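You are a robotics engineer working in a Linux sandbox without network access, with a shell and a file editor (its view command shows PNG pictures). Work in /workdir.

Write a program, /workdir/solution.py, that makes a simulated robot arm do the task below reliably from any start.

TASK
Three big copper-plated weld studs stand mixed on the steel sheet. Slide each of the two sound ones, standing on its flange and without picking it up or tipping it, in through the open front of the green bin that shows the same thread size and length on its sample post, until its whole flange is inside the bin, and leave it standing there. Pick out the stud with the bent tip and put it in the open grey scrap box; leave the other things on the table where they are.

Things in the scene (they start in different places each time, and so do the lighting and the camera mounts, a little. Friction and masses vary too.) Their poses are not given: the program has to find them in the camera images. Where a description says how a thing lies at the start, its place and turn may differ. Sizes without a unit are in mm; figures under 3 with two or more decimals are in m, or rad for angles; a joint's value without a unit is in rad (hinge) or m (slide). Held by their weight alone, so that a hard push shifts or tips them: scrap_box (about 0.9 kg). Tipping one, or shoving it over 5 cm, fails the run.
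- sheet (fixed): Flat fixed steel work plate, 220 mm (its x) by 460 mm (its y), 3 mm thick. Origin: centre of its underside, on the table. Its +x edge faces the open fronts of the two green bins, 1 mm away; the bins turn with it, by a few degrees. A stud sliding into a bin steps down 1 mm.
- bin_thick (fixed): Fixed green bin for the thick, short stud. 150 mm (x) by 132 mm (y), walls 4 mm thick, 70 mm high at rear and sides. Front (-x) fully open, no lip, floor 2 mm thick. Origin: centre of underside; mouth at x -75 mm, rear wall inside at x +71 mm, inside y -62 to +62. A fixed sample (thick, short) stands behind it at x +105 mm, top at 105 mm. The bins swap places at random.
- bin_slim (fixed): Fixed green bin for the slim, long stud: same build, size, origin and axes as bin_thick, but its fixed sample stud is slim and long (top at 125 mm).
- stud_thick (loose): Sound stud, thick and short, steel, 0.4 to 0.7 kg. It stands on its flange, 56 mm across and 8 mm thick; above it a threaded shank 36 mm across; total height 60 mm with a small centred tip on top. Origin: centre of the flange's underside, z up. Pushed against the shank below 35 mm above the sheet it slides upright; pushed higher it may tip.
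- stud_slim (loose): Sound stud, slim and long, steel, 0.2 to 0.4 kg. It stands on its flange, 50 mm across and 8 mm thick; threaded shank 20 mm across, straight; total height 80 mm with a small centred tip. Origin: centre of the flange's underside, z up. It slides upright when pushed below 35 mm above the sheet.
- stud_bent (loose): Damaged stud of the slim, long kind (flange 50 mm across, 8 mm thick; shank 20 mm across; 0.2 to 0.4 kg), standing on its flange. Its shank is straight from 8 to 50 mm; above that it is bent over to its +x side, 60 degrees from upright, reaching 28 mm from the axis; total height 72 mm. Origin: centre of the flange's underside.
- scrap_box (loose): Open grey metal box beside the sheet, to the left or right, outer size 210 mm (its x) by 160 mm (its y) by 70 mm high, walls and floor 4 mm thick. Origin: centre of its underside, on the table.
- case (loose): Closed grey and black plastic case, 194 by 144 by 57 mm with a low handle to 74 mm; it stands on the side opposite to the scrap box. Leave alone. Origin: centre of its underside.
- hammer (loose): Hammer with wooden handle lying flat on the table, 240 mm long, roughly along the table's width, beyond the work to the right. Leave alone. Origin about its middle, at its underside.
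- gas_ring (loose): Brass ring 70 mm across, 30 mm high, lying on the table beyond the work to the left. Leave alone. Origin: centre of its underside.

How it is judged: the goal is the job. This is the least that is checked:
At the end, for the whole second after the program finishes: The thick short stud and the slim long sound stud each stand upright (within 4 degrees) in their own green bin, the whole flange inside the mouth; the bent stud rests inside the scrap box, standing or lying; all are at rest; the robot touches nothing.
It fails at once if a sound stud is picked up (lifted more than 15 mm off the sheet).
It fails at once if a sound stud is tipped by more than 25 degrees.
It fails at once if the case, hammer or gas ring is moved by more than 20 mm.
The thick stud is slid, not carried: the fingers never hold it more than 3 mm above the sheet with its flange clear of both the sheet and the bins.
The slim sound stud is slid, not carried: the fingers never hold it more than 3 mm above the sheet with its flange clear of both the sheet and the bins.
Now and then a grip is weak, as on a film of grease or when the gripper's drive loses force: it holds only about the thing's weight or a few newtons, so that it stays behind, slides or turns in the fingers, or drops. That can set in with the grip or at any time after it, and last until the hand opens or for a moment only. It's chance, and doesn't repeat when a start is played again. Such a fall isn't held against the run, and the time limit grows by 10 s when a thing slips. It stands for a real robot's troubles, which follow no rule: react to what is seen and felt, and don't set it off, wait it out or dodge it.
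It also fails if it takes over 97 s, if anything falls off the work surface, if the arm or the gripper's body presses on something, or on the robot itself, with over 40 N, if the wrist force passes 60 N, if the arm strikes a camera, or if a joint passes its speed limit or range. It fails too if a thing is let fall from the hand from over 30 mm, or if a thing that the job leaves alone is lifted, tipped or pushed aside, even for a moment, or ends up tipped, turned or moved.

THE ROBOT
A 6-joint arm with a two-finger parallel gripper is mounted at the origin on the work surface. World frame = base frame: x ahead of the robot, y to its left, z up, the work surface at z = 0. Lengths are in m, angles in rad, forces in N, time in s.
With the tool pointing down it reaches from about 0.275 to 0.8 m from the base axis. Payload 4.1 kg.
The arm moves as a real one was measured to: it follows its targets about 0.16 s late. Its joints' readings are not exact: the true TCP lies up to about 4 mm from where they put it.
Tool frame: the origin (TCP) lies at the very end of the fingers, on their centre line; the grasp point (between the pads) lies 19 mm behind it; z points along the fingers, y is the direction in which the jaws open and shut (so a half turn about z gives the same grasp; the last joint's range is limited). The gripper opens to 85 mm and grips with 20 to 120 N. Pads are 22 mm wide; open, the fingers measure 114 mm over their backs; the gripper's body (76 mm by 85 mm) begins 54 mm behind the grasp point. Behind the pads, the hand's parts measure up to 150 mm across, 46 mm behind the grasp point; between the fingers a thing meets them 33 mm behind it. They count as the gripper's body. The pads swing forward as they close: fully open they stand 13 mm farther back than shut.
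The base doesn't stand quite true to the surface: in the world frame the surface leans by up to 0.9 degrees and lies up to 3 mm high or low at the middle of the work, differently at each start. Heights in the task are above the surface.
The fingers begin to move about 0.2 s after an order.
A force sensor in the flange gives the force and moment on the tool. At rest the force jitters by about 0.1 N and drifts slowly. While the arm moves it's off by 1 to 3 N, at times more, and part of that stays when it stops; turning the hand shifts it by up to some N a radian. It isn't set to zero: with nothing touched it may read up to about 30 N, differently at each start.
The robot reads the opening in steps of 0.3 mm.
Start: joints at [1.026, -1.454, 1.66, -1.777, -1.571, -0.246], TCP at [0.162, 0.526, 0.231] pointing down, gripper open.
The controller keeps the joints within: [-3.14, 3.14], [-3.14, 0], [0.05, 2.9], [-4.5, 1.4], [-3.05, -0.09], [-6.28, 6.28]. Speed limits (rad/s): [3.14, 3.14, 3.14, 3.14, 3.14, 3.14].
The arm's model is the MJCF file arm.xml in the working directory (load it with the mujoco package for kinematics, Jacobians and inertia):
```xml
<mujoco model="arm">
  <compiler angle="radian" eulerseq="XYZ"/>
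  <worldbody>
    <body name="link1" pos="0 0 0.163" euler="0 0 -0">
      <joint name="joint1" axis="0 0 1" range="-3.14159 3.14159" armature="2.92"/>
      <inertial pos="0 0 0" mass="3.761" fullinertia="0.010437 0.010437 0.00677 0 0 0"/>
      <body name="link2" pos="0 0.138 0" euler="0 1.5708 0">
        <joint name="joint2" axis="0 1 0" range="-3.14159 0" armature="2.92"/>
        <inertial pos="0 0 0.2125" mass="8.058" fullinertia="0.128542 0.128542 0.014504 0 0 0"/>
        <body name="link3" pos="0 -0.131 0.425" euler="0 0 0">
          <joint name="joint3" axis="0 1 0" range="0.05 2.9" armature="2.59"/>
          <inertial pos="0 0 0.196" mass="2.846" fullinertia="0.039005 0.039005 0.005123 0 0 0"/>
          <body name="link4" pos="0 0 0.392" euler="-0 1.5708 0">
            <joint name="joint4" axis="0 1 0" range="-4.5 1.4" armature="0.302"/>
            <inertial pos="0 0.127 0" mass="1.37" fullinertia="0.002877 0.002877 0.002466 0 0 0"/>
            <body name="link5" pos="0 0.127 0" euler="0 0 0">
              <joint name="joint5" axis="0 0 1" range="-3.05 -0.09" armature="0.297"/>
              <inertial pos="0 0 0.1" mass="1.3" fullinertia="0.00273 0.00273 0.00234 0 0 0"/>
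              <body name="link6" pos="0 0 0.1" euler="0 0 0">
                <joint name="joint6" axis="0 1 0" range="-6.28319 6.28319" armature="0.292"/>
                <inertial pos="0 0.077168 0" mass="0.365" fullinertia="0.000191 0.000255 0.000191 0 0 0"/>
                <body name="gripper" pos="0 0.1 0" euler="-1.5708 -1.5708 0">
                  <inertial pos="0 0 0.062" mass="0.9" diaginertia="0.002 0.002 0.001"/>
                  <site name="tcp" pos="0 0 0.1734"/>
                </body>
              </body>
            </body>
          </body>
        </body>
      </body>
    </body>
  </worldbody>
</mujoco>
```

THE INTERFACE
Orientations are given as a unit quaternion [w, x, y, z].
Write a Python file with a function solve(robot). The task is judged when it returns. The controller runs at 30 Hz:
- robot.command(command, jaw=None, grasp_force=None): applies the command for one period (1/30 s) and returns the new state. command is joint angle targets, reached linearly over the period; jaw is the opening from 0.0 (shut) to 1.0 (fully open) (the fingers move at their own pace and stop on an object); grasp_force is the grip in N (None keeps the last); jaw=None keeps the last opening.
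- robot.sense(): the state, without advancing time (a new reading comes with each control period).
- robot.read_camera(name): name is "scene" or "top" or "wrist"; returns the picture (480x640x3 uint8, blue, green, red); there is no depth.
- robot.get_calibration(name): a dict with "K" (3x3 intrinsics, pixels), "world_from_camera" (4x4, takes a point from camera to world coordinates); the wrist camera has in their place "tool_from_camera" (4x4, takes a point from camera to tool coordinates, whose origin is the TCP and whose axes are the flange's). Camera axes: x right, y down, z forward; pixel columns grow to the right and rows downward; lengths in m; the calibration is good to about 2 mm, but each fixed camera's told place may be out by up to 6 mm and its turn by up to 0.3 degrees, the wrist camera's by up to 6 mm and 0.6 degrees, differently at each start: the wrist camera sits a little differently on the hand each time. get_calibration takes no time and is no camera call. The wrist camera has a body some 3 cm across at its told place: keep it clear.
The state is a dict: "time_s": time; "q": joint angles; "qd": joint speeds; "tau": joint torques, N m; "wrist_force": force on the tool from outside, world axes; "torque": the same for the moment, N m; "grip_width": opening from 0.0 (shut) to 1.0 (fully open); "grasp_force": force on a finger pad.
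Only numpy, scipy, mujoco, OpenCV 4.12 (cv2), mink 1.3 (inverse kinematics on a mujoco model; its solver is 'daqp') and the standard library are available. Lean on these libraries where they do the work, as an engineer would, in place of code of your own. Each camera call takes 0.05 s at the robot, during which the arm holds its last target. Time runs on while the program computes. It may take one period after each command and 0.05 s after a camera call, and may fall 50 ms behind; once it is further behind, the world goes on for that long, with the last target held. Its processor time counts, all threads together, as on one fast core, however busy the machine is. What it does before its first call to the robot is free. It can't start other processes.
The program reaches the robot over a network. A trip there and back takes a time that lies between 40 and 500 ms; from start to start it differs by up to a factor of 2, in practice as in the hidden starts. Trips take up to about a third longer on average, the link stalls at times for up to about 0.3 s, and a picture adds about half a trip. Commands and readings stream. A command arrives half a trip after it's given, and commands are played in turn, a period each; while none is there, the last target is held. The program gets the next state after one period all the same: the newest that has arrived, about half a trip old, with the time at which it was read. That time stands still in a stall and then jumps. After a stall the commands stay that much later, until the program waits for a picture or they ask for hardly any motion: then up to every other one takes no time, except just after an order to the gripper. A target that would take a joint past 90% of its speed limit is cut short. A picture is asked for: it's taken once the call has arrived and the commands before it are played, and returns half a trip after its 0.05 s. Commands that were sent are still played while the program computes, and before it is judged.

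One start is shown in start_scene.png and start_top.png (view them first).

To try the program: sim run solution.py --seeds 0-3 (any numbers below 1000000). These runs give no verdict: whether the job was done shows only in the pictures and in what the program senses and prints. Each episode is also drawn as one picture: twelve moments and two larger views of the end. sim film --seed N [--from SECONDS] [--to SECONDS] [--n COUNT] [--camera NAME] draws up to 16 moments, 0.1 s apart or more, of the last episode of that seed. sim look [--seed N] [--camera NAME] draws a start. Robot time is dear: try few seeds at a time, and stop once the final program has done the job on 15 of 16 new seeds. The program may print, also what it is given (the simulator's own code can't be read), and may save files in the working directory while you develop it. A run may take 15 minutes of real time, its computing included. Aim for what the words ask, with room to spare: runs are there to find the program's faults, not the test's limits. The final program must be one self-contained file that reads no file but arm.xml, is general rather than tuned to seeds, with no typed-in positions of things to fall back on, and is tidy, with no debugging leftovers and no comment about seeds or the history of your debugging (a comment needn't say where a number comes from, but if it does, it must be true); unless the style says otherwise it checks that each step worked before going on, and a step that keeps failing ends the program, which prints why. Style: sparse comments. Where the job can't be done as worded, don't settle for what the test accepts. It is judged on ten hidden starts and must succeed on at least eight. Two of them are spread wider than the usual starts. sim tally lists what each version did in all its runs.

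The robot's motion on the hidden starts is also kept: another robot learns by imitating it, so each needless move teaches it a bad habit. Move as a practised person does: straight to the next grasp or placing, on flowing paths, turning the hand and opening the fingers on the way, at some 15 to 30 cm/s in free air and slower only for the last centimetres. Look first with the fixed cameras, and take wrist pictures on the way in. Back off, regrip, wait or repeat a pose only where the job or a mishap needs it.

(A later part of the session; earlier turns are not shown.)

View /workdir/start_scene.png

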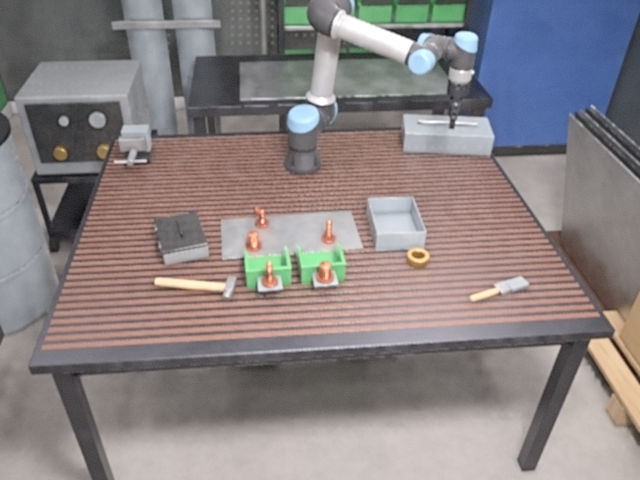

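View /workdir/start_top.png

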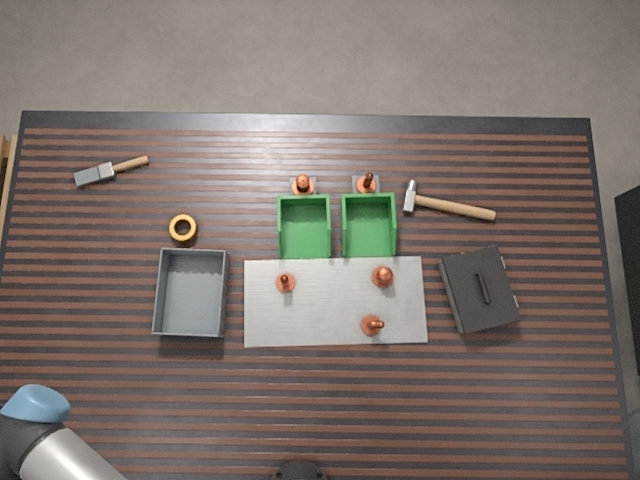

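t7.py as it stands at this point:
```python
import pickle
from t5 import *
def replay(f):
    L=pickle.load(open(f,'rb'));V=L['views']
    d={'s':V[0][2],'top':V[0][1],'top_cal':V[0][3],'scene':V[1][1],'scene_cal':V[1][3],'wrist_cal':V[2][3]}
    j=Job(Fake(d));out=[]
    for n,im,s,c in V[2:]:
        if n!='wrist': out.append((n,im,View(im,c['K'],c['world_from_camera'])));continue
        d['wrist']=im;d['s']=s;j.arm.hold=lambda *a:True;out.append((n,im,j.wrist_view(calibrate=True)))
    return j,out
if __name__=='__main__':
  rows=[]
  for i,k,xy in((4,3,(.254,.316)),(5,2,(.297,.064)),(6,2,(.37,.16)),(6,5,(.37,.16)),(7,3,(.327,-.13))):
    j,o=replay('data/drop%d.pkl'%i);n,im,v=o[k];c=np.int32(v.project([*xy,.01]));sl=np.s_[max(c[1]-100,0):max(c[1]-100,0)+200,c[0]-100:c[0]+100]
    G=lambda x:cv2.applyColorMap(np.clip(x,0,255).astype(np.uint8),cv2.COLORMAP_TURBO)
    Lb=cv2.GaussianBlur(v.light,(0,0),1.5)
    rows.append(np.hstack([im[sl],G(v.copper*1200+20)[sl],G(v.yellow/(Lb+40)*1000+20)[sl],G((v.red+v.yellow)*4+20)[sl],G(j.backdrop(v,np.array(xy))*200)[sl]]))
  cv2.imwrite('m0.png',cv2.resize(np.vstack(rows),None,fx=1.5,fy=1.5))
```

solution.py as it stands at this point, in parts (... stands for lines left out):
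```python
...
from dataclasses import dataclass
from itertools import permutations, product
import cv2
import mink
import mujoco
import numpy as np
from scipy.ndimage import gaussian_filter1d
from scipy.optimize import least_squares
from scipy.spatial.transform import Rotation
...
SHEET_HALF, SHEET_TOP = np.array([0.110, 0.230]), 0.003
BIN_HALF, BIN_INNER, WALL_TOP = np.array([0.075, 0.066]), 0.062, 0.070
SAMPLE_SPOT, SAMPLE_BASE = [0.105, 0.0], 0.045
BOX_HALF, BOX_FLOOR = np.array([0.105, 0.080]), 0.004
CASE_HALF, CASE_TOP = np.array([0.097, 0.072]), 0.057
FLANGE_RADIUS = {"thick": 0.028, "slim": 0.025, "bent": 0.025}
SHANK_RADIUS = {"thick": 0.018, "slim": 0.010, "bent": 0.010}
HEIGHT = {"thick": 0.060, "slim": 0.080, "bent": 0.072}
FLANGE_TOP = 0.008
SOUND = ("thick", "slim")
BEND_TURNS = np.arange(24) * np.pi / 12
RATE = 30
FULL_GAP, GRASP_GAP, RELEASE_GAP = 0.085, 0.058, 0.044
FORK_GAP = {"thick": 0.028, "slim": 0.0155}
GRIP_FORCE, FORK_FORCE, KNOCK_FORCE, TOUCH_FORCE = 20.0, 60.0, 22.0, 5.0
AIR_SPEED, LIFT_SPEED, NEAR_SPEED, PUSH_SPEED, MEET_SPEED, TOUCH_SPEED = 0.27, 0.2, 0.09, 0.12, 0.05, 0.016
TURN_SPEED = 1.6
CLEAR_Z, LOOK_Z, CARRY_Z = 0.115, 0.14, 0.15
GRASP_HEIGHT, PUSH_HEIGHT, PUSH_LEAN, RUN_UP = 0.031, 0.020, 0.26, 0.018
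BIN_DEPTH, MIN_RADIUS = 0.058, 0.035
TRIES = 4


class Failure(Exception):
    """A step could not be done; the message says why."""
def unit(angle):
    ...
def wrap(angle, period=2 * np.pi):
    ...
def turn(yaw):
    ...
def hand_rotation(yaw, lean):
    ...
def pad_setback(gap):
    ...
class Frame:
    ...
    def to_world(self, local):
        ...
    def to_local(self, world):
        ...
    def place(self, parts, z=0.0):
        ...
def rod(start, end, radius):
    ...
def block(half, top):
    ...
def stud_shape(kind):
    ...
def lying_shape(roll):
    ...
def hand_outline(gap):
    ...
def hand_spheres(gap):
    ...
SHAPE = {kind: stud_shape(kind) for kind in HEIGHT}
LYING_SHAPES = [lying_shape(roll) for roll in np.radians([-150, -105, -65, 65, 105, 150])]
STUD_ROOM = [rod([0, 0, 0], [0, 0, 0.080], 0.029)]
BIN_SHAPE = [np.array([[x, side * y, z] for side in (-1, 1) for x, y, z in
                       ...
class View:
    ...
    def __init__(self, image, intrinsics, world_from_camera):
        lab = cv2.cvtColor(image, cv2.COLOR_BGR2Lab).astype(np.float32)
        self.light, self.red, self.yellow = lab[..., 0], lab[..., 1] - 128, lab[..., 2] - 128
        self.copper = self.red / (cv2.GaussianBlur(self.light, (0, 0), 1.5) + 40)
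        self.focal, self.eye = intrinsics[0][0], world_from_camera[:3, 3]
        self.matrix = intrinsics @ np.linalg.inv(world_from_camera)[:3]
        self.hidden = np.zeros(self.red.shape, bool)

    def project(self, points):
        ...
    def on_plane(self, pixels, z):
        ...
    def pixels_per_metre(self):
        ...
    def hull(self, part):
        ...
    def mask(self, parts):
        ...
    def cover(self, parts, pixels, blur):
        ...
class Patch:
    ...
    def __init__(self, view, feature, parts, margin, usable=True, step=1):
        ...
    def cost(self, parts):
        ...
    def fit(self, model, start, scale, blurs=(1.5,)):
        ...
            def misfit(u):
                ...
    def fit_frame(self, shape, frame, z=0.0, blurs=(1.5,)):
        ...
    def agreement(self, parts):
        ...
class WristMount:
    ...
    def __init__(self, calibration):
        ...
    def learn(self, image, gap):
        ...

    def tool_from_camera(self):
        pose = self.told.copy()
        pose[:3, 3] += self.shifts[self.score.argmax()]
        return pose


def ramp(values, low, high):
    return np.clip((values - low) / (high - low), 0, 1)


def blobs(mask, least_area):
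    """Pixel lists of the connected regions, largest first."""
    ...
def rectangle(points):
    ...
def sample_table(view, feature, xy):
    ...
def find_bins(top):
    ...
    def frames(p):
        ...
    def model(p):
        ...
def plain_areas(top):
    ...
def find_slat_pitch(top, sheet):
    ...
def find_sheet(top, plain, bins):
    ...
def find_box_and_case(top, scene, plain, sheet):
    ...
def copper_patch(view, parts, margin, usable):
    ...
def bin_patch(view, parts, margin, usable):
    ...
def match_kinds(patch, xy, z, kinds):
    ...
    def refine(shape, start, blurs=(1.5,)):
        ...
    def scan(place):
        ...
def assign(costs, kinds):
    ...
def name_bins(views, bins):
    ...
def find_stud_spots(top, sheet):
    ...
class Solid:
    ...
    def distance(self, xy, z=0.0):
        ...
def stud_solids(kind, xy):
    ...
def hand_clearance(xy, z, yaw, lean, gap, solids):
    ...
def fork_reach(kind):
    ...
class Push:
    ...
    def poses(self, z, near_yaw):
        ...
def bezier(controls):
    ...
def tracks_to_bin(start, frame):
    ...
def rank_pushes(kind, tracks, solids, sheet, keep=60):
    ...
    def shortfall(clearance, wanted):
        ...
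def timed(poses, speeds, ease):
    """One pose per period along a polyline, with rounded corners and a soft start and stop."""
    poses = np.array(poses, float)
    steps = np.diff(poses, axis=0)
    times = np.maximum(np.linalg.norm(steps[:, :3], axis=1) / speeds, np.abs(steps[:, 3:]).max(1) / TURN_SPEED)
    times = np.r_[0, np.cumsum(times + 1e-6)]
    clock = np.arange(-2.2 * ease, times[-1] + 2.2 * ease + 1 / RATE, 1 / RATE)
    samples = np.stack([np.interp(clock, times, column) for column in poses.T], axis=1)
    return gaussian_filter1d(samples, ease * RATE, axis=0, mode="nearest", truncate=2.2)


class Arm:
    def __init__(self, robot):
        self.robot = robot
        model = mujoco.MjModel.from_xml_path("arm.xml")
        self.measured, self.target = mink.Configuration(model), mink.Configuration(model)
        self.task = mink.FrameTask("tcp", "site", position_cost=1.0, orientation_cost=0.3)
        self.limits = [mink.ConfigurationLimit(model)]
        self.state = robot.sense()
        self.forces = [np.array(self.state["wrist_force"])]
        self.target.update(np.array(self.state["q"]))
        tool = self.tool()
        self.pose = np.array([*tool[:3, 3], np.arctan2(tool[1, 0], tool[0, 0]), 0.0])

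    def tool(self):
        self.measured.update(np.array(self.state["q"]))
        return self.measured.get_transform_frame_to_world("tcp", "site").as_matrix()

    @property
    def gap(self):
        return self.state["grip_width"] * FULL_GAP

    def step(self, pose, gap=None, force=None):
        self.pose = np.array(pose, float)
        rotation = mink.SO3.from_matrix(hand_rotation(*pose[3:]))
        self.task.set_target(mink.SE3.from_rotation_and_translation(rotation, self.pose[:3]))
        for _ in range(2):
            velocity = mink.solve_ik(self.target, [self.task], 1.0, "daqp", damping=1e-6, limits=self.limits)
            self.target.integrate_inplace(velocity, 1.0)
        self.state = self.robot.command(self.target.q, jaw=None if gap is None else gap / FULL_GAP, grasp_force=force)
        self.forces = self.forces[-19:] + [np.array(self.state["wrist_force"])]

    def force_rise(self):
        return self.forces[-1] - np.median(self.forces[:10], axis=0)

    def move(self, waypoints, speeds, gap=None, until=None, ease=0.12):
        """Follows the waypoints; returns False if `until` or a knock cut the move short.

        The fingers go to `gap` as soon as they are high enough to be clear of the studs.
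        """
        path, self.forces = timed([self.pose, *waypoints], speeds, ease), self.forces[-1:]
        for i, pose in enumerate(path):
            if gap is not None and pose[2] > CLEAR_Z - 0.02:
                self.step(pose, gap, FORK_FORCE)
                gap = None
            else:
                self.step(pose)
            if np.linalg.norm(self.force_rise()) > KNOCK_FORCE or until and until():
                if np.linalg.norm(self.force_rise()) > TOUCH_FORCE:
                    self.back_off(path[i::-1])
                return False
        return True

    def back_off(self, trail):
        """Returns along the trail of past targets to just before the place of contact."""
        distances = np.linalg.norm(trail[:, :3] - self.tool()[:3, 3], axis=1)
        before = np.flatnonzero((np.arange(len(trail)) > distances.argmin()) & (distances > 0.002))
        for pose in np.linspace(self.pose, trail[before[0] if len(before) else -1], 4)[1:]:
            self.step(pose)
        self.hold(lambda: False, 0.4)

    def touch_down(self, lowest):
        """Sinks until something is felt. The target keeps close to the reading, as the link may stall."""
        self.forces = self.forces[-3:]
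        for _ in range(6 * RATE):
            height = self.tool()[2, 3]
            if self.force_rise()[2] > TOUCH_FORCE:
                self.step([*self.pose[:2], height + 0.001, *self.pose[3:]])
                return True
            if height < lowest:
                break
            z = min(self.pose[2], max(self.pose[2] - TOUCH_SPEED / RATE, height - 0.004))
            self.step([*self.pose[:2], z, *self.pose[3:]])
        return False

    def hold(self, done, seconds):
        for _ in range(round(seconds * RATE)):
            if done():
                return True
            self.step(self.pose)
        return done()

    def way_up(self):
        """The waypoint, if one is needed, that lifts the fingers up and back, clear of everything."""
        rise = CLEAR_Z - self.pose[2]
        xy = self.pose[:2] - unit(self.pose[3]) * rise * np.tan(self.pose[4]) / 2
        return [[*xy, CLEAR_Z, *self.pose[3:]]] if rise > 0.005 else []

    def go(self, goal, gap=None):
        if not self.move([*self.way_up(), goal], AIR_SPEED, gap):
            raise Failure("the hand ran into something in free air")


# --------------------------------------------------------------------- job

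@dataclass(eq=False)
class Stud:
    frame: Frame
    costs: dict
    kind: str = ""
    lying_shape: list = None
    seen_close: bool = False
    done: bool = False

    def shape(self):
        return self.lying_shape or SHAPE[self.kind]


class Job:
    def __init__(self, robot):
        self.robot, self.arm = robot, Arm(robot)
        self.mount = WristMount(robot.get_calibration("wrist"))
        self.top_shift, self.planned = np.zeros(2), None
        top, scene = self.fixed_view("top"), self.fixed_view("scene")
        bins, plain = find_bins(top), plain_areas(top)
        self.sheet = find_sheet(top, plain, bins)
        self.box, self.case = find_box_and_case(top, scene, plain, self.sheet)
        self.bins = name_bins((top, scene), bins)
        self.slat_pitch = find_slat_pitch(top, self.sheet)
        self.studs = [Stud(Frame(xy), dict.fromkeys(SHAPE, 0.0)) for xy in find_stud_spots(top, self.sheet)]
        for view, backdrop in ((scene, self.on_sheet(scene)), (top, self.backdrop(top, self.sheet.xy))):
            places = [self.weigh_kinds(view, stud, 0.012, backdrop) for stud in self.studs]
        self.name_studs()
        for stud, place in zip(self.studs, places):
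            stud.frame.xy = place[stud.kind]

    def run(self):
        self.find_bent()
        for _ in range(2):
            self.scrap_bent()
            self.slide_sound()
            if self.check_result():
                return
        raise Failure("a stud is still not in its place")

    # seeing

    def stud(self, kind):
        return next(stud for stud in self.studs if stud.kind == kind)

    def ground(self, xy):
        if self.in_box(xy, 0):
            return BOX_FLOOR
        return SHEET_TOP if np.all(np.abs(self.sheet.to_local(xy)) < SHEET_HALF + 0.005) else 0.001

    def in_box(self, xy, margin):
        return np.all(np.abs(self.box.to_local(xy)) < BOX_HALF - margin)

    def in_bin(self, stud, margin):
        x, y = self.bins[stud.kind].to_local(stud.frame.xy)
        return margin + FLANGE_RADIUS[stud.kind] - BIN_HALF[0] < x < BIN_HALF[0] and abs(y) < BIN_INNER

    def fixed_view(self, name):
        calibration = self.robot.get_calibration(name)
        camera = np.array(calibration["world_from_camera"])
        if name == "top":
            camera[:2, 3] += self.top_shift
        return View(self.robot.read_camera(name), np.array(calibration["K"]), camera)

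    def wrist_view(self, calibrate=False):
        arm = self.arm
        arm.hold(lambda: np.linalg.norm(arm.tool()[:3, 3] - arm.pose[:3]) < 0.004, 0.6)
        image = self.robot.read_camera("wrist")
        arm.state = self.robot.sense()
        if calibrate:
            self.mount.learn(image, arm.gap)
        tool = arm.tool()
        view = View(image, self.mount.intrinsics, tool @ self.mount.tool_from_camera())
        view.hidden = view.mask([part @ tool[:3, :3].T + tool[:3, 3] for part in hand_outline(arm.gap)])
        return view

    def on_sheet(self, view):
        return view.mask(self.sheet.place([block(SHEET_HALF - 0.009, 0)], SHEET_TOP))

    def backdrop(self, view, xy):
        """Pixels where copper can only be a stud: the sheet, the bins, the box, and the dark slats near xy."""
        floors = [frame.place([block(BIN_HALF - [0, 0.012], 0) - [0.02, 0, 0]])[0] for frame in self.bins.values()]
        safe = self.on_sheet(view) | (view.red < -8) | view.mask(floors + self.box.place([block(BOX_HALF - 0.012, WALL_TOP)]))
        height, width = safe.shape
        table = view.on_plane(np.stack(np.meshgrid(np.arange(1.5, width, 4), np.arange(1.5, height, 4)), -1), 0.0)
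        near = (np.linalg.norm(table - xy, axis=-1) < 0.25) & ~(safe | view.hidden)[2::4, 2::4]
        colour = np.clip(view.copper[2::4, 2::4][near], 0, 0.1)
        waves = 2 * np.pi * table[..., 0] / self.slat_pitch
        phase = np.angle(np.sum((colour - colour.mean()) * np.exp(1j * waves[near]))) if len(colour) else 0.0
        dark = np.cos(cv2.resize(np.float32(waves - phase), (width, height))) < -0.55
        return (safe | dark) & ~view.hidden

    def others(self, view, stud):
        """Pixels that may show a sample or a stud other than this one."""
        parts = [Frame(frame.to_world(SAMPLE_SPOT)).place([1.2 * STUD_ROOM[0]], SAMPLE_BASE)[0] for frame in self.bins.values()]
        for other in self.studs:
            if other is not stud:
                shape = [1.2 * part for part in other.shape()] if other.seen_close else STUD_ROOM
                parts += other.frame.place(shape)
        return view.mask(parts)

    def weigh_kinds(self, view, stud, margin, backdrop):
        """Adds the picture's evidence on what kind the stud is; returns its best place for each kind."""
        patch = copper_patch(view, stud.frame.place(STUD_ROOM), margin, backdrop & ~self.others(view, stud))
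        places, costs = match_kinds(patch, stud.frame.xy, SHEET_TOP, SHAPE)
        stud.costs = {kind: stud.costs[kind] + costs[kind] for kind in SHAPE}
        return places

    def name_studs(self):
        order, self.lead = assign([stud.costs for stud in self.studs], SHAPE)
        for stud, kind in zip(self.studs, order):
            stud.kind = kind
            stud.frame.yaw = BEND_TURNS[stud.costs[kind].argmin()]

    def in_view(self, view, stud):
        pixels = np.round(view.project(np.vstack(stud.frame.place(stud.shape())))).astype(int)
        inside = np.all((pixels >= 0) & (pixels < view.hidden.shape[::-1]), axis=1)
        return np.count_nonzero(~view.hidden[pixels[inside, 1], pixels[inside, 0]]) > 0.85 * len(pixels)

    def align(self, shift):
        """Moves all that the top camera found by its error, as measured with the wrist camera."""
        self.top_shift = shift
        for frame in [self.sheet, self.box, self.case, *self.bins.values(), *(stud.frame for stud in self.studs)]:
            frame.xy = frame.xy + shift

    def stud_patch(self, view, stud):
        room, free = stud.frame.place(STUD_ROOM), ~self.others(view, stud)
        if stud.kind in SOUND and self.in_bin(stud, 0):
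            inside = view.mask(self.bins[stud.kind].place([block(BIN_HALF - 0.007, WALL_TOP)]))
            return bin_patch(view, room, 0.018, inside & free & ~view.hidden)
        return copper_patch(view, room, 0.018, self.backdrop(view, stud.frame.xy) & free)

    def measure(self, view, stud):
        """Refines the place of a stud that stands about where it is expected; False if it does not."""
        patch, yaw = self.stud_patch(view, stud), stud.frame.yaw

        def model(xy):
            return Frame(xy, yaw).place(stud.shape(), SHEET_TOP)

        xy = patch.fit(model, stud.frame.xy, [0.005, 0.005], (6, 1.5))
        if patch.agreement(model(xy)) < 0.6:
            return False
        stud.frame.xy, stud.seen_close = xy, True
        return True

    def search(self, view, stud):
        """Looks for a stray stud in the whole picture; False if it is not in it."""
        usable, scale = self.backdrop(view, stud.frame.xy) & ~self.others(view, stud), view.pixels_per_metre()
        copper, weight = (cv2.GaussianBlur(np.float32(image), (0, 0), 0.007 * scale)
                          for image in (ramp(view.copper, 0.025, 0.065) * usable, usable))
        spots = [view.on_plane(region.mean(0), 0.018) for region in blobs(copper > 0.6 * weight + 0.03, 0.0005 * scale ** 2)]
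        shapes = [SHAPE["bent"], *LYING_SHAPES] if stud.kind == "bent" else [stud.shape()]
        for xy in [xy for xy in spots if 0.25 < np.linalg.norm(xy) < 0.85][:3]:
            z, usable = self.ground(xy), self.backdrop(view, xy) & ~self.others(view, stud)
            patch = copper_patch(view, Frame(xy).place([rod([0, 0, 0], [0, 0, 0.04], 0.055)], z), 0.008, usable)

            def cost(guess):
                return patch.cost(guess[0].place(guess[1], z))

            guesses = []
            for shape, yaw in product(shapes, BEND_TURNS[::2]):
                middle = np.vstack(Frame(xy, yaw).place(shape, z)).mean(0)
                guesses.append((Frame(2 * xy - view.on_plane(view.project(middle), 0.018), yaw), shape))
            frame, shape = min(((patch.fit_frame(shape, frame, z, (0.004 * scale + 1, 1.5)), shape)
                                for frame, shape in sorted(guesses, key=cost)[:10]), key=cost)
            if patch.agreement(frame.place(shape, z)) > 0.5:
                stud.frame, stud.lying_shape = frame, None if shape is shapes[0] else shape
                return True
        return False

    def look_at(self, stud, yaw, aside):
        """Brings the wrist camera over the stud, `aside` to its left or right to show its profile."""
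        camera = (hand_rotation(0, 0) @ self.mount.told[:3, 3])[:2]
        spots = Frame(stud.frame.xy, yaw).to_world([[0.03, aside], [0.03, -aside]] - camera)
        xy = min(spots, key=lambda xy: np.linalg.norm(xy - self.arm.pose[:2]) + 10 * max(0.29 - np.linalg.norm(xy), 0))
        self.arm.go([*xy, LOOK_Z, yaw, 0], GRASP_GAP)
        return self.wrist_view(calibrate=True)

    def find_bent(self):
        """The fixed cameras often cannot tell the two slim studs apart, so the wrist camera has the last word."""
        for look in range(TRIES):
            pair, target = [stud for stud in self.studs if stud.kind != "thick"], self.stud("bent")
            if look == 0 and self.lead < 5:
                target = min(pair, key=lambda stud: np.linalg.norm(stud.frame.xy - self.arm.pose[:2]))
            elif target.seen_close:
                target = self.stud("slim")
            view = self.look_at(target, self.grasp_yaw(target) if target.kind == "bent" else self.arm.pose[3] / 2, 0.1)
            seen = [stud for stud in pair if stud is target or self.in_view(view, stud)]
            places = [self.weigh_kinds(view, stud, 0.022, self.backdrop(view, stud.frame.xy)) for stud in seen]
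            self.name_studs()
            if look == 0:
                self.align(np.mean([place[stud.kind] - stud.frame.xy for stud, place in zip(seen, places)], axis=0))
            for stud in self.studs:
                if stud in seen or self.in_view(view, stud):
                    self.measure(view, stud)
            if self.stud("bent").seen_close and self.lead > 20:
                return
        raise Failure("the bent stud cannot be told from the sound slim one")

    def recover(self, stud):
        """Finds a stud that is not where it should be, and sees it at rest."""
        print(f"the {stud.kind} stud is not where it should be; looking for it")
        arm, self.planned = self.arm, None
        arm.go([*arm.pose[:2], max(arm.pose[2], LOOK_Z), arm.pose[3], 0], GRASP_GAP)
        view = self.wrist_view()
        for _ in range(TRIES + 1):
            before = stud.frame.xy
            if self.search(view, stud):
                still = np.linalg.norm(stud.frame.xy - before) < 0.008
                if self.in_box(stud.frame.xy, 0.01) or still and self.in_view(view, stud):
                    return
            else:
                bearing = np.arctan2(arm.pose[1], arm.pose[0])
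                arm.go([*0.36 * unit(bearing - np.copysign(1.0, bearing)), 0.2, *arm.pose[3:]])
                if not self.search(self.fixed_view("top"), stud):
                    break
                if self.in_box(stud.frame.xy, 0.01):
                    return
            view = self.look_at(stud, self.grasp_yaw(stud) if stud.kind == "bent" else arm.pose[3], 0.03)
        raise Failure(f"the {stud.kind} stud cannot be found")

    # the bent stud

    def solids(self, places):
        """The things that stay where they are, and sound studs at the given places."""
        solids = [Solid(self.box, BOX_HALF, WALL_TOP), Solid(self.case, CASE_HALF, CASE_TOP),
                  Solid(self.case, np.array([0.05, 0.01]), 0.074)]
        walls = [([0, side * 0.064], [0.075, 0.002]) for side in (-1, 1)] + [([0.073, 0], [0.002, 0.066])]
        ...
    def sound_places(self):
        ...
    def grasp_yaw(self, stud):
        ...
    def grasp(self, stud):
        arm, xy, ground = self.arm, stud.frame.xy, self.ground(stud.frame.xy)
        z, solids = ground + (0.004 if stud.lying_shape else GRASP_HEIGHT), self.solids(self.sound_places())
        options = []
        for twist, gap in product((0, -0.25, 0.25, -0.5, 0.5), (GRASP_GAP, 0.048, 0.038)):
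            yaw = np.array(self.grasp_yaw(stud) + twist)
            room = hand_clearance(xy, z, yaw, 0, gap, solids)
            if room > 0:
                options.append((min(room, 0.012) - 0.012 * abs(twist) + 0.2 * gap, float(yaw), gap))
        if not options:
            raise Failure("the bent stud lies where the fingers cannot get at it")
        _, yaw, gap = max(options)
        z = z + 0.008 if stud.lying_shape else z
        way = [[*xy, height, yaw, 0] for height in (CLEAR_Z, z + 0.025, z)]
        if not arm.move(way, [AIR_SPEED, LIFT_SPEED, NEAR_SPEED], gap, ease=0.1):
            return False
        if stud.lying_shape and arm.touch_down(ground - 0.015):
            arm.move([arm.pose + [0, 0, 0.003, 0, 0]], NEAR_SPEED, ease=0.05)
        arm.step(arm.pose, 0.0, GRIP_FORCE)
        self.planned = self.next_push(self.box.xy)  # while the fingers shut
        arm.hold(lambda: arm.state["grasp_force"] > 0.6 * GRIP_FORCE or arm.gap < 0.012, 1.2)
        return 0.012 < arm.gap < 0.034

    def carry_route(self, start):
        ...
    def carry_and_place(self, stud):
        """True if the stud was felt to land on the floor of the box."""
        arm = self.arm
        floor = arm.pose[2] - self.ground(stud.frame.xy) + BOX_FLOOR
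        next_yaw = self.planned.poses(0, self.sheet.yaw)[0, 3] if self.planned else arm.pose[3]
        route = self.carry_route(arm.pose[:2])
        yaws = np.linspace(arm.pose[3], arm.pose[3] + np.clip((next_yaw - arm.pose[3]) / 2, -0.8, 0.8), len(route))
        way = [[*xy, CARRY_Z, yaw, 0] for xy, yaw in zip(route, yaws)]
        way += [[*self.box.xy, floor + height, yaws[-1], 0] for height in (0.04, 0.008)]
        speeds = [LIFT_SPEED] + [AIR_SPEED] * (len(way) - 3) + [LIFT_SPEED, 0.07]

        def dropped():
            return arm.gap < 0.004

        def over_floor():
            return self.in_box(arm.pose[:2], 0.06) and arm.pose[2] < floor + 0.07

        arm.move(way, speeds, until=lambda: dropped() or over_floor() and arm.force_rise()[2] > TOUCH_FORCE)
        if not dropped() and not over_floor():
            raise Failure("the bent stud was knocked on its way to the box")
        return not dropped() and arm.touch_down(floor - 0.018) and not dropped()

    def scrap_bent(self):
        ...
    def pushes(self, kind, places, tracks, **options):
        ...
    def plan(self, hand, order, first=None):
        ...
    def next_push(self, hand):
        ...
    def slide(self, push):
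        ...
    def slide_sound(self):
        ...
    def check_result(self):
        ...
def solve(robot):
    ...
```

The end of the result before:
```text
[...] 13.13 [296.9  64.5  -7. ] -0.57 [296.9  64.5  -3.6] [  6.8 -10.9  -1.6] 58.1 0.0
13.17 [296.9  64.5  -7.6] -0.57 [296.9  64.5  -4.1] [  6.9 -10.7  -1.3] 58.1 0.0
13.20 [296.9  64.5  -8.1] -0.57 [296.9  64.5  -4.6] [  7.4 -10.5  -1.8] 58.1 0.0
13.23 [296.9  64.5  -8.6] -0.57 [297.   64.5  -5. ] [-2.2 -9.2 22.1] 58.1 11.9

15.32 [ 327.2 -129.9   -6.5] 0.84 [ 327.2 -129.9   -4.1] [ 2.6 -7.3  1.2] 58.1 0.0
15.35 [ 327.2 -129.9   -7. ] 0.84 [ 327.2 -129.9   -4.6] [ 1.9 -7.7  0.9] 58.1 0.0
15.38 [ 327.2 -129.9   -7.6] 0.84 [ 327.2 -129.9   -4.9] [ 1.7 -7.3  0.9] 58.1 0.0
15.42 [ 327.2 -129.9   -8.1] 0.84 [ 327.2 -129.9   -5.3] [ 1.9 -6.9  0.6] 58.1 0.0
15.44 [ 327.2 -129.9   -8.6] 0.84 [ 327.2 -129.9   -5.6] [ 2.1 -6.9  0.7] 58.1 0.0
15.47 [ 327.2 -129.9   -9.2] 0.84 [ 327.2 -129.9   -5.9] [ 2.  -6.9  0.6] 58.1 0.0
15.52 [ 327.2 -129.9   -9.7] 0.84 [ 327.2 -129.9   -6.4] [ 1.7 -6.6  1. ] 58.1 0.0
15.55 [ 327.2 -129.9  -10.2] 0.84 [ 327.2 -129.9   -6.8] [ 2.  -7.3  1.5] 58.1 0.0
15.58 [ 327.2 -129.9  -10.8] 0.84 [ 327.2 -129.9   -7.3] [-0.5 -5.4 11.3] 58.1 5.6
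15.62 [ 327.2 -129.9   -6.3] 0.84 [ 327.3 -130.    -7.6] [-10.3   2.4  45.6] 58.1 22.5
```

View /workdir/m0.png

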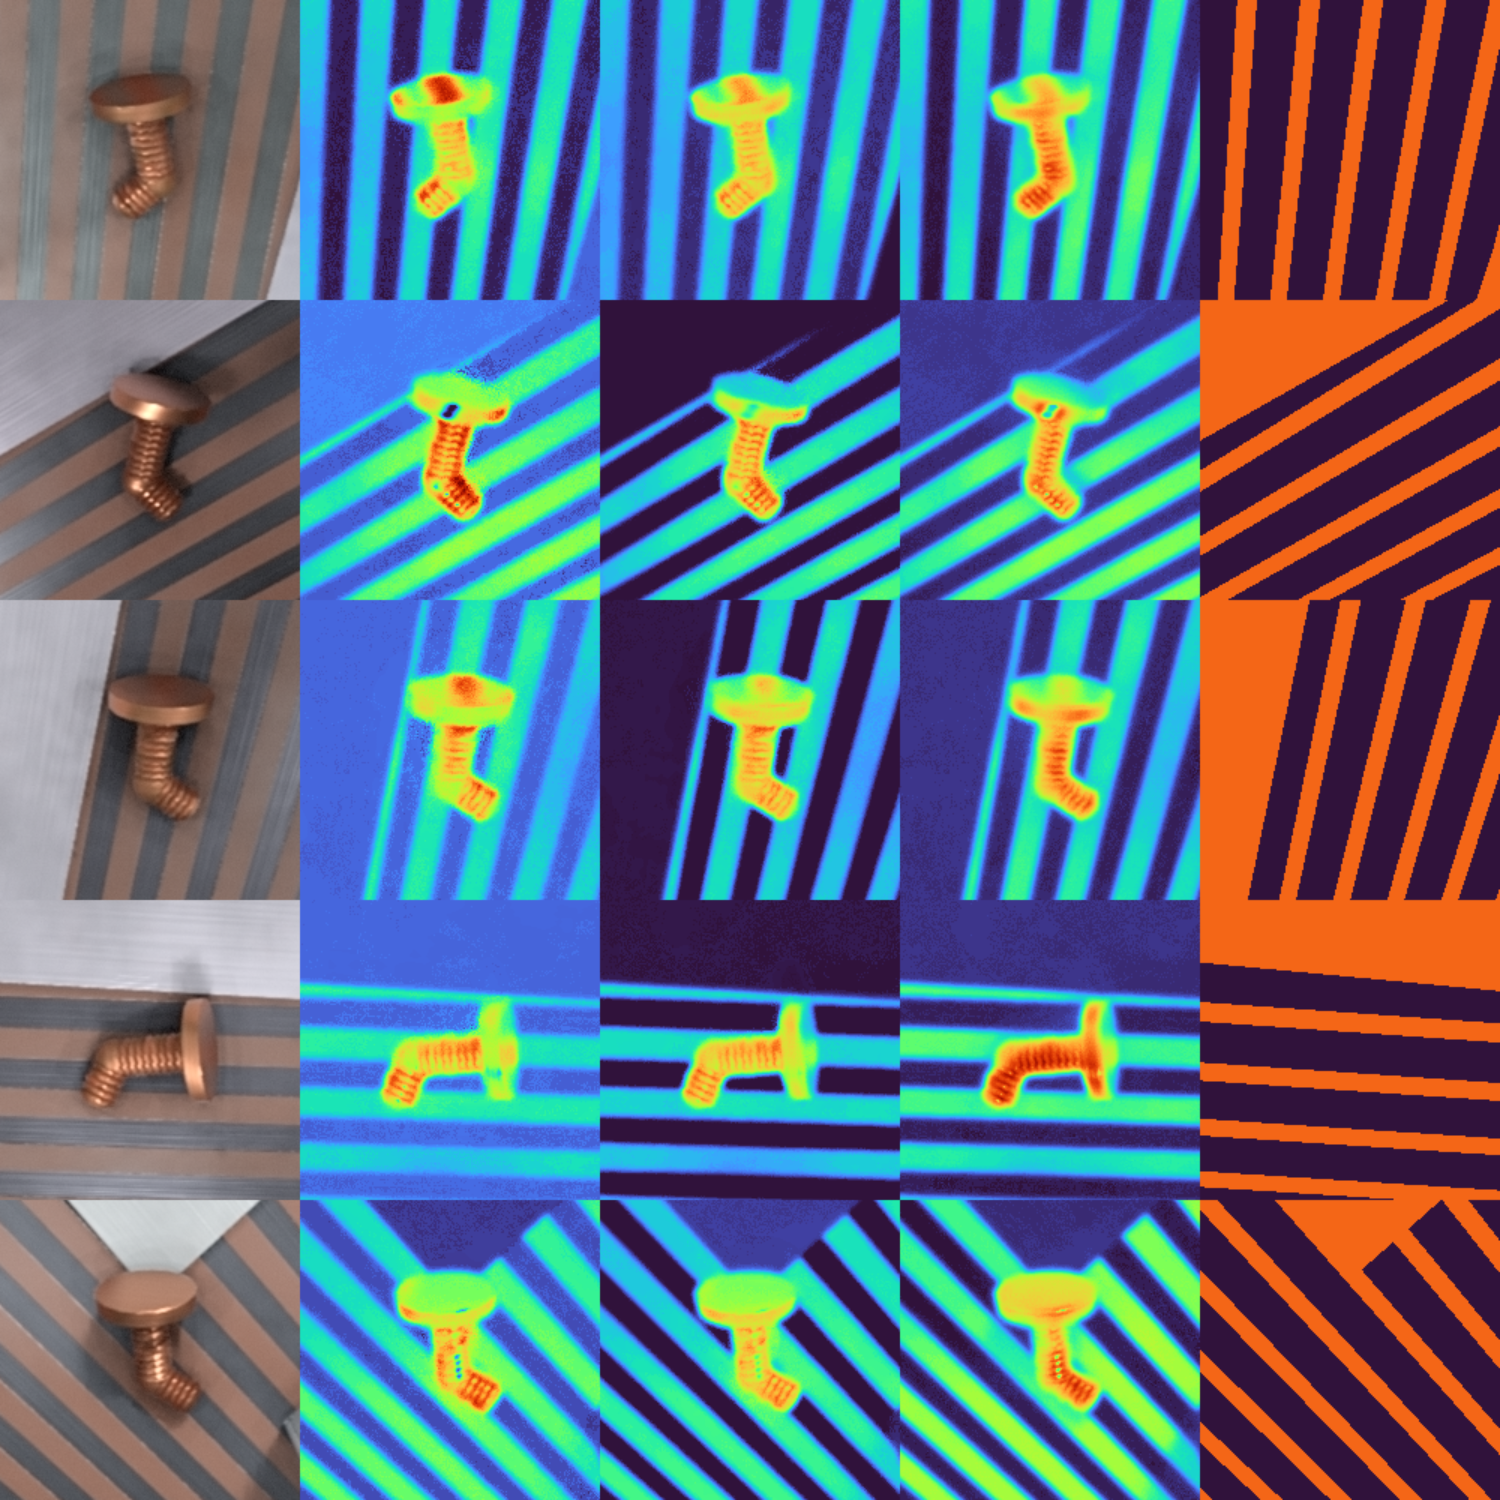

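```bash
cd /workdir; cat > t8.py <<'E'
from t7 import *
def level(j,v,xy,R):
    safe=v.mask(j.sheet.place([block(SHEET_HALF+.01,0)])+j.box.place([block(BOX_HALF+.01,.07)]))|(v.red<-5)|v.hidden
    h,w=safe.shape;t=v.on_plane(np.stack(np.meshgrid(np.arange(2,w,4),np.arange(2,h,4)),-1),0.)
    near=(np.linalg.norm(t-xy,axis=-1)<R)&~safe[2::4,2::4]
    c=np.clip(v.copper[2::4,2::4][near],0,.1);c-=c.mean();x=t[near][:,0]
    zs=np.arange(-.012,.0121,.0005)
    a=np.abs(np.exp(2j*np.pi*np.outer(1-zs/v.eye[2],x)/j.slat_pitch)@c)
    return float(round(zs[a.argmax()]*1e3,1)),int(near.sum())
for i,xy,tr in((4,(.254,.316),3.7),(5,(.297,.064),-.3),(7,(.327,-.13),-2.7),(6,(.37,.16),None)):
    j,o=replay('data/drop%d.pkl'%i);xy=np.array(xy);print(i,'true',tr,j.slat_pitch)
    for n,im,v in o:
        if n!='wrist':continue
        r=[level(j,v,xy,R) for R in(.12,.18,.25)] if np.linalg.norm(v.eye[:2]-xy)<.2 else ''
        zz=[]
        for s in j.studs:
            if s.kind!='bent' and j.in_view(v,s):
                p=j.stud_patch(v,s);f=p.fit(lambda p:Frame(p[:2]).place(SHAPE[s.kind],p[2]),[*s.frame.xy,.003],[.005,.005,.01],(6,1.5,1.5));zz.append((s.kind,float(round(f[2]*1e3-3,1))))
        print('  ',r,zz)
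E
python t8.py 2>&1 | grep -v Warn
```

```text
4 true 3.7 0.0319999999999999
    [('thick', -0.2), ('slim', -9.7)]
    []
   [(5.0, 3665), (5.0, 5763), (3.5, 7616)] []
   [(5.0, 3645), (4.5, 5767), (3.5, 7756)] []
5 true -0.3 0.0320499999999999
    []
   [(0.5, 2404), (1.5, 3879), (2.0, 5042)] [('slim', -1.5)]
   [(-1.0, 2325), (0.5, 4237), (-1.0, 6023)] []
7 true -2.7 0.0320499999999999
    []
    [('thick', -10.7), ('slim', 5.3)]
   [(-2.0, 1176), (-2.0, 1735), (-2.5, 2694)] [('thick', -9.3)]
   [(0.5, 2799), (1.5, 5276), (2.0, 7458)] []
6 true None 0.0319999999999999
    []
   [(-3.5, 2200), (3.5, 3142), (3.5, 4032)] [('slim', 0.4)]
   [(3.0, 2514), (3.5, 4532), (3.5, 6348)] [('slim', -8.2)]
   [(2.5, 2254), (2.5, 4385), (2.0, 6856)] []
   [(3.5, 2480), (5.0, 4543), (5.5, 7000)] []
   [(2.0, 2231), (1.5, 4352), (1.5, 6745)] []
   [(3.5, 2472), (4.0, 4488), (3.0, 6875)] []
```

```bash
cd /workdir; python - <<'E'
s=open('solution.py').read()
def rep(a,b):
    global s
    assert s.count(a)==1,(s.count(a),a);s=s.replace(a,b)
rep('''        self.copper = self.red / (cv2.GaussianBlur(self.light, (0, 0), 1.5) + 40)
''','''        brightness = cv2.GaussianBlur(self.light, (0, 0), 1.5) + 40
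        self.copper, self.gold = self.red / brightness, self.yellow / brightness
''')
a=s.index("    def backdrop(self");b=s.index("    def others(self")
s=s[:a]+'''    def backdrop(self, view, xy):
        """Pixels where copper can only be a stud, which rules out the red slats unless something outshines them."""
        floors = [frame.place([block(BIN_HALF - [0, 0.012], 0) - [0.02, 0, 0]])[0] for frame in self.bins.values()]
        safe = self.on_sheet(view) | (view.red < -8) | view.mask(floors + self.box.place([block(BOX_HALF - 0.012, WALL_TOP)]))
        slats = Slats(view, xy, safe | view.hidden, self.slat_pitch)
        return (safe | slats.dark() | slats.outshone()) & ~view.hidden

    def table_level(self, view, xy):
        covered = view.mask(self.sheet.place([block(SHEET_HALF + 0.01, 0)]) + self.box.place([block(BOX_HALF + 0.01, WALL_TOP)]))
        return Slats(view, xy, covered | (view.red < -5) | view.hidden, self.slat_pitch).level()

'''+s[b:]
rep('''def ramp(values''','''class Slats:
    """The table's red and dark slats, which run along y, as seen near one place."""

    def __init__(self, view, xy, covered, pitch):
        height, width = covered.shape
        table = view.on_plane(np.stack(np.meshgrid(np.arange(1.5, width, 4), np.arange(1.5, height, 4)), -1), 0.0)
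        self.view, self.angles = view, 2 * np.pi * table[..., 0] / pitch
        self.near = (np.linalg.norm(table - xy, axis=-1) < 0.22) & ~covered[2::4, 2::4]

    def wave(self, z):
        """Strength and phase of the stripes if the table lies at height z."""
        colour = np.clip(self.view.copper[2::4, 2::4][self.near], 0, 0.1)
        colour = colour - colour.sum() / max(len(colour), 1)
        return colour @ np.exp(1j * self.angles[self.near] * (1 - z / self.view.eye[2]))

    def dark(self):
        return np.cos(cv2.resize(np.float32(self.angles - np.angle(self.wave(0))), self.view.red.shape[::-1])) < -0.55

    def outshone(self):
        return self.view.gold > np.percentile(np.r_[0.05, self.view.gold[2::4, 2::4][self.near]], 90) + 0.025

    def level(self):
        if np.count_nonzero(self.near) < 1000:
            return 0.0
        return max(np.arange(-0.007, 0.0071, 0.0005), key=lambda z: abs(self.wave(z)))


def ramp(values''')
rep('''        return SHEET_TOP if np.all(np.abs(self.sheet.to_local(xy)) < SHEET_HALF + 0.005) else 0.001''','''        return SHEET_TOP if np.all(np.abs(self.sheet.to_local(xy)) < SHEET_HALF + 0.012) else 0.0''')
rep('''        copper, weight = (cv2.GaussianBlur(np.float32(image), (0, 0), 0.007 * scale)
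                          for image in (ramp(view.copper, 0.025, 0.065) * usable, usable))
''','''        not_wood_or_brass = view.yellow < 2 * view.red + 2
        copper, weight = (cv2.GaussianBlur(np.float32(image), (0, 0), 0.007 * scale)
                          for image in (ramp(view.copper, 0.025, 0.065) * usable * not_wood_or_brass, usable))
''')
rep('''            guesses = []
''','''            guesses = [(stud.frame, stud.shape())]
''')
a=s.index("    def recover(self");b=s.index("    # the bent stud\n")
s=s[:a]+'''    def search_from_above(self, stud):
        """Searches with the top camera, swinging the arm out of its way if need be."""
        if self.search(self.fixed_view("top"), stud):
            return True
        bearing = np.arctan2(self.arm.pose[1], self.arm.pose[0])
        self.arm.go([*0.38 * unit(bearing - np.copysign(0.9, bearing)), 0.2, *self.arm.pose[3:]])
        return self.search(self.fixed_view("top"), stud)

    def recover(self, stud):
        """Finds a stud that is not where it should be, and sees it at rest."""
        print(f"looking for the {stud.kind} stud")
        arm, self.planned = self.arm, None
        arm.go([*arm.pose[:2], max(arm.pose[2], LOOK_Z), arm.pose[3], 0], GRASP_GAP)
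        for look in range(TRIES + 1):
            before = stud.frame.xy
            view = self.look_at(stud, self.grasp_yaw(stud), 0.03) if look else self.wrist_view()
            seen = self.search(view, stud)
            if not seen and not self.search_from_above(stud):
                break
            if self.in_box(stud.frame.xy, 0.01):
                return
            if seen and np.linalg.norm(stud.frame.xy - before) < 0.013 and self.in_view(view, stud):
                stud.level = self.table_level(view, stud.frame.xy) if stud.lying_shape else 0.0
                return
        raise Failure(f"the {stud.kind} stud cannot be found")

'''+s[b:]
rep("    lying_shape: list = None\n","    lying_shape: list = None\n    level: float = 0.0\n")
rep('''        arm, xy, ground = self.arm, stud.frame.xy, self.ground(stud.frame.xy)
        z, solids = ground + (0.004 if stud.lying_shape else GRASP_HEIGHT), self.solids(self.sound_places())
        options = []
''','''        arm, xy, solids, options = self.arm, stud.frame.xy, self.solids(self.sound_places()), []
        z = self.ground(xy) + (LYING_GRASP_HEIGHT if stud.lying_shape else GRASP_HEIGHT)
''')
rep('''        z = z + 0.008 if stud.lying_shape else z
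        way = [[*xy, height, yaw, 0] for height in (CLEAR_Z, z + 0.025, z)]
''','''        way = [[*xy, height + stud.level, yaw, 0] for height in (CLEAR_Z, z + 0.025, z)]
''')
rep('''        if stud.lying_shape and arm.touch_down(ground - 0.015):
            arm.move([arm.pose + [0, 0, 0.003, 0, 0]], NEAR_SPEED, ease=0.05)
''','')
rep("GRASP_HEIGHT, PUSH_HEIGHT, PUSH_LEAN, RUN_UP = 0.031, 0.020, 0.26, 0.018","GRASP_HEIGHT, LYING_GRASP_HEIGHT = 0.031, 0.0065\nPUSH_HEIGHT, PUSH_LEAN, RUN_UP = 0.020, 0.26, 0.018")
rep("        floor = arm.pose[2] - self.ground(stud.frame.xy) + BOX_FLOOR\n","        floor = BOX_FLOOR + (LYING_GRASP_HEIGHT if stud.lying_shape else GRASP_HEIGHT)\n")
rep("for height in (0.04, 0.008)]","for height in (0.04, 0.009)]")
rep("arm.touch_down(floor - 0.018)","arm.touch_down(max(floor - 0.018, BOX_FLOOR + 0.011))")
rep('''            if height < lowest:
                break
            z = min(self.pose[2], max(self.pose[2] - TOUCH_SPEED / RATE, height - 0.004))''','''            if height < lowest + 0.0005:
                break
            z = min(self.pose[2], max(self.pose[2] - TOUCH_SPEED / RATE, height - 0.004, lowest))''')
open('solution.py','w').write(s)
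E
cat > t9.py <<'E'
from t7 import *
ims=[]
for i in (4,5,6,7):
    j,o=replay('data/drop%d.pkl'%i);b=j.stud('bent') if i!=7 else j.stud('slim')
    if i==7: j.stud('bent').kind='slim';b.kind='bent'
    f0=b.frame
    for n,im,v in o[(2 if i==7 else 1):]:
        b.frame=f0;b.lying_shape=None;t=time.time();r=j.search(v,b);print(i,n,r,b.frame.xy.round(3),round(b.frame.yaw%6.283,2),round(time.time()-t,2))
        if r:
            im=im.copy()
            for q in b.frame.place(b.shape(),0): cv2.polylines(im,[np.int32(v.hull(q))],True,(255,255,0))
            c=np.int32(v.project([*b.frame.xy,.01]));ims.append(cv2.getRectSubPix(im,(160,160),(int(c[0]),int(c[1]))))
ims+=[ims[0]*0]*(-len(ims)%6);cv2.imwrite('m0.png',cv2.resize(np.vstack([np.hstack(ims[k:k+6]) for k in range(0,len(ims),6)]),None,fx=1.5,fy=1.5))
for i in range(24):
    j=load(i);x=Stud(Frame(j.box.xy),{},'bent');v=j.fixed_view('top');r=j.search(v,x);b=j.stud('bent');xy=b.frame.xy;r2=j.search(v,b)
    print(i,r,x.frame.xy.round(2) if r else '',r2,((b.frame.xy-xy)*1e3).round(),bool(b.lying_shape),round(j.lead,1),end=' | ')
E
OMP_NUM_THREADS=1 python t9.py
```

View /workdir/m0.png

```text
4 wrist False [0.468 0.147] 3.67 0.76
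4 top True [0.257 0.322] 1.68 0.19
4 wrist True [0.255 0.317] 4.99 0.32
4 wrist True [0.255 0.316] 4.99 0.34
5 wrist True [0.298 0.066] 2.42 0.38
5 wrist True [0.299 0.066] 2.43 0.31
6 wrist True [0.37  0.159] 1.76 0.34
6 wrist True [0.369 0.16 ] 1.75 0.31
6 wrist True [0.368 0.164] 1.77 0.65
6 wrist True [0.368 0.162] 1.74 0.34
6 wrist True [0.368 0.164] 1.79 0.56
6 top True [0.365 0.159] 1.76 0.51
6 wrist True [0.369 0.162] 1.76 0.37
7 wrist True [ 0.331 -0.131] 3.98 0.47
7 wrist True [ 0.328 -0.13 ] 4.01 0.33
0 False  True [0. 0.] False 8.0 | 1 True [-0.05 -0.61] True [-536. -464.] True 1.5 | 2 False  True [-0.  0.] False 2.4 | 3 False  False [0. 0.] False 13.4 | 4 False  True [-0.  0.] False 6.8 | 5 False  False [0. 0.] False 6.6 | 6 False  False [0. 0.] False 13.0 | 7 False  True [-0. -0.] False 3.9 | 8 False  True [-0. -0.] False 7.1 | 9 False  True [-0.  0.] False 0.2 | 10 False  False [0. 0.] False 14.8 | 11 False  True [-3.  1.] False 18.9 | 12 False  True [ 0. -0.] False 2.0 | 13 False  True [0. 0.] False 3.1 | 14 False  True [ 0. -0.] False 19.0 | 15 False  False [0. 0.] False 14.9 | 16 False  True [-1. -2.] False 12.4 | 17 False  True [0. 0.] False 14.0 | 18 False  True [-0.  0.] False 1.4 | 19 False  True [0. 0.] False 0.8 | 20 False  True [ 0. -0.] False 10.9 | 21 False  True [-0. -0.] False 0.0 | 22 False  True [ 0. -0.] False 0.0 | 23 False  True [ 0. -0.] False 1.2 |
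```

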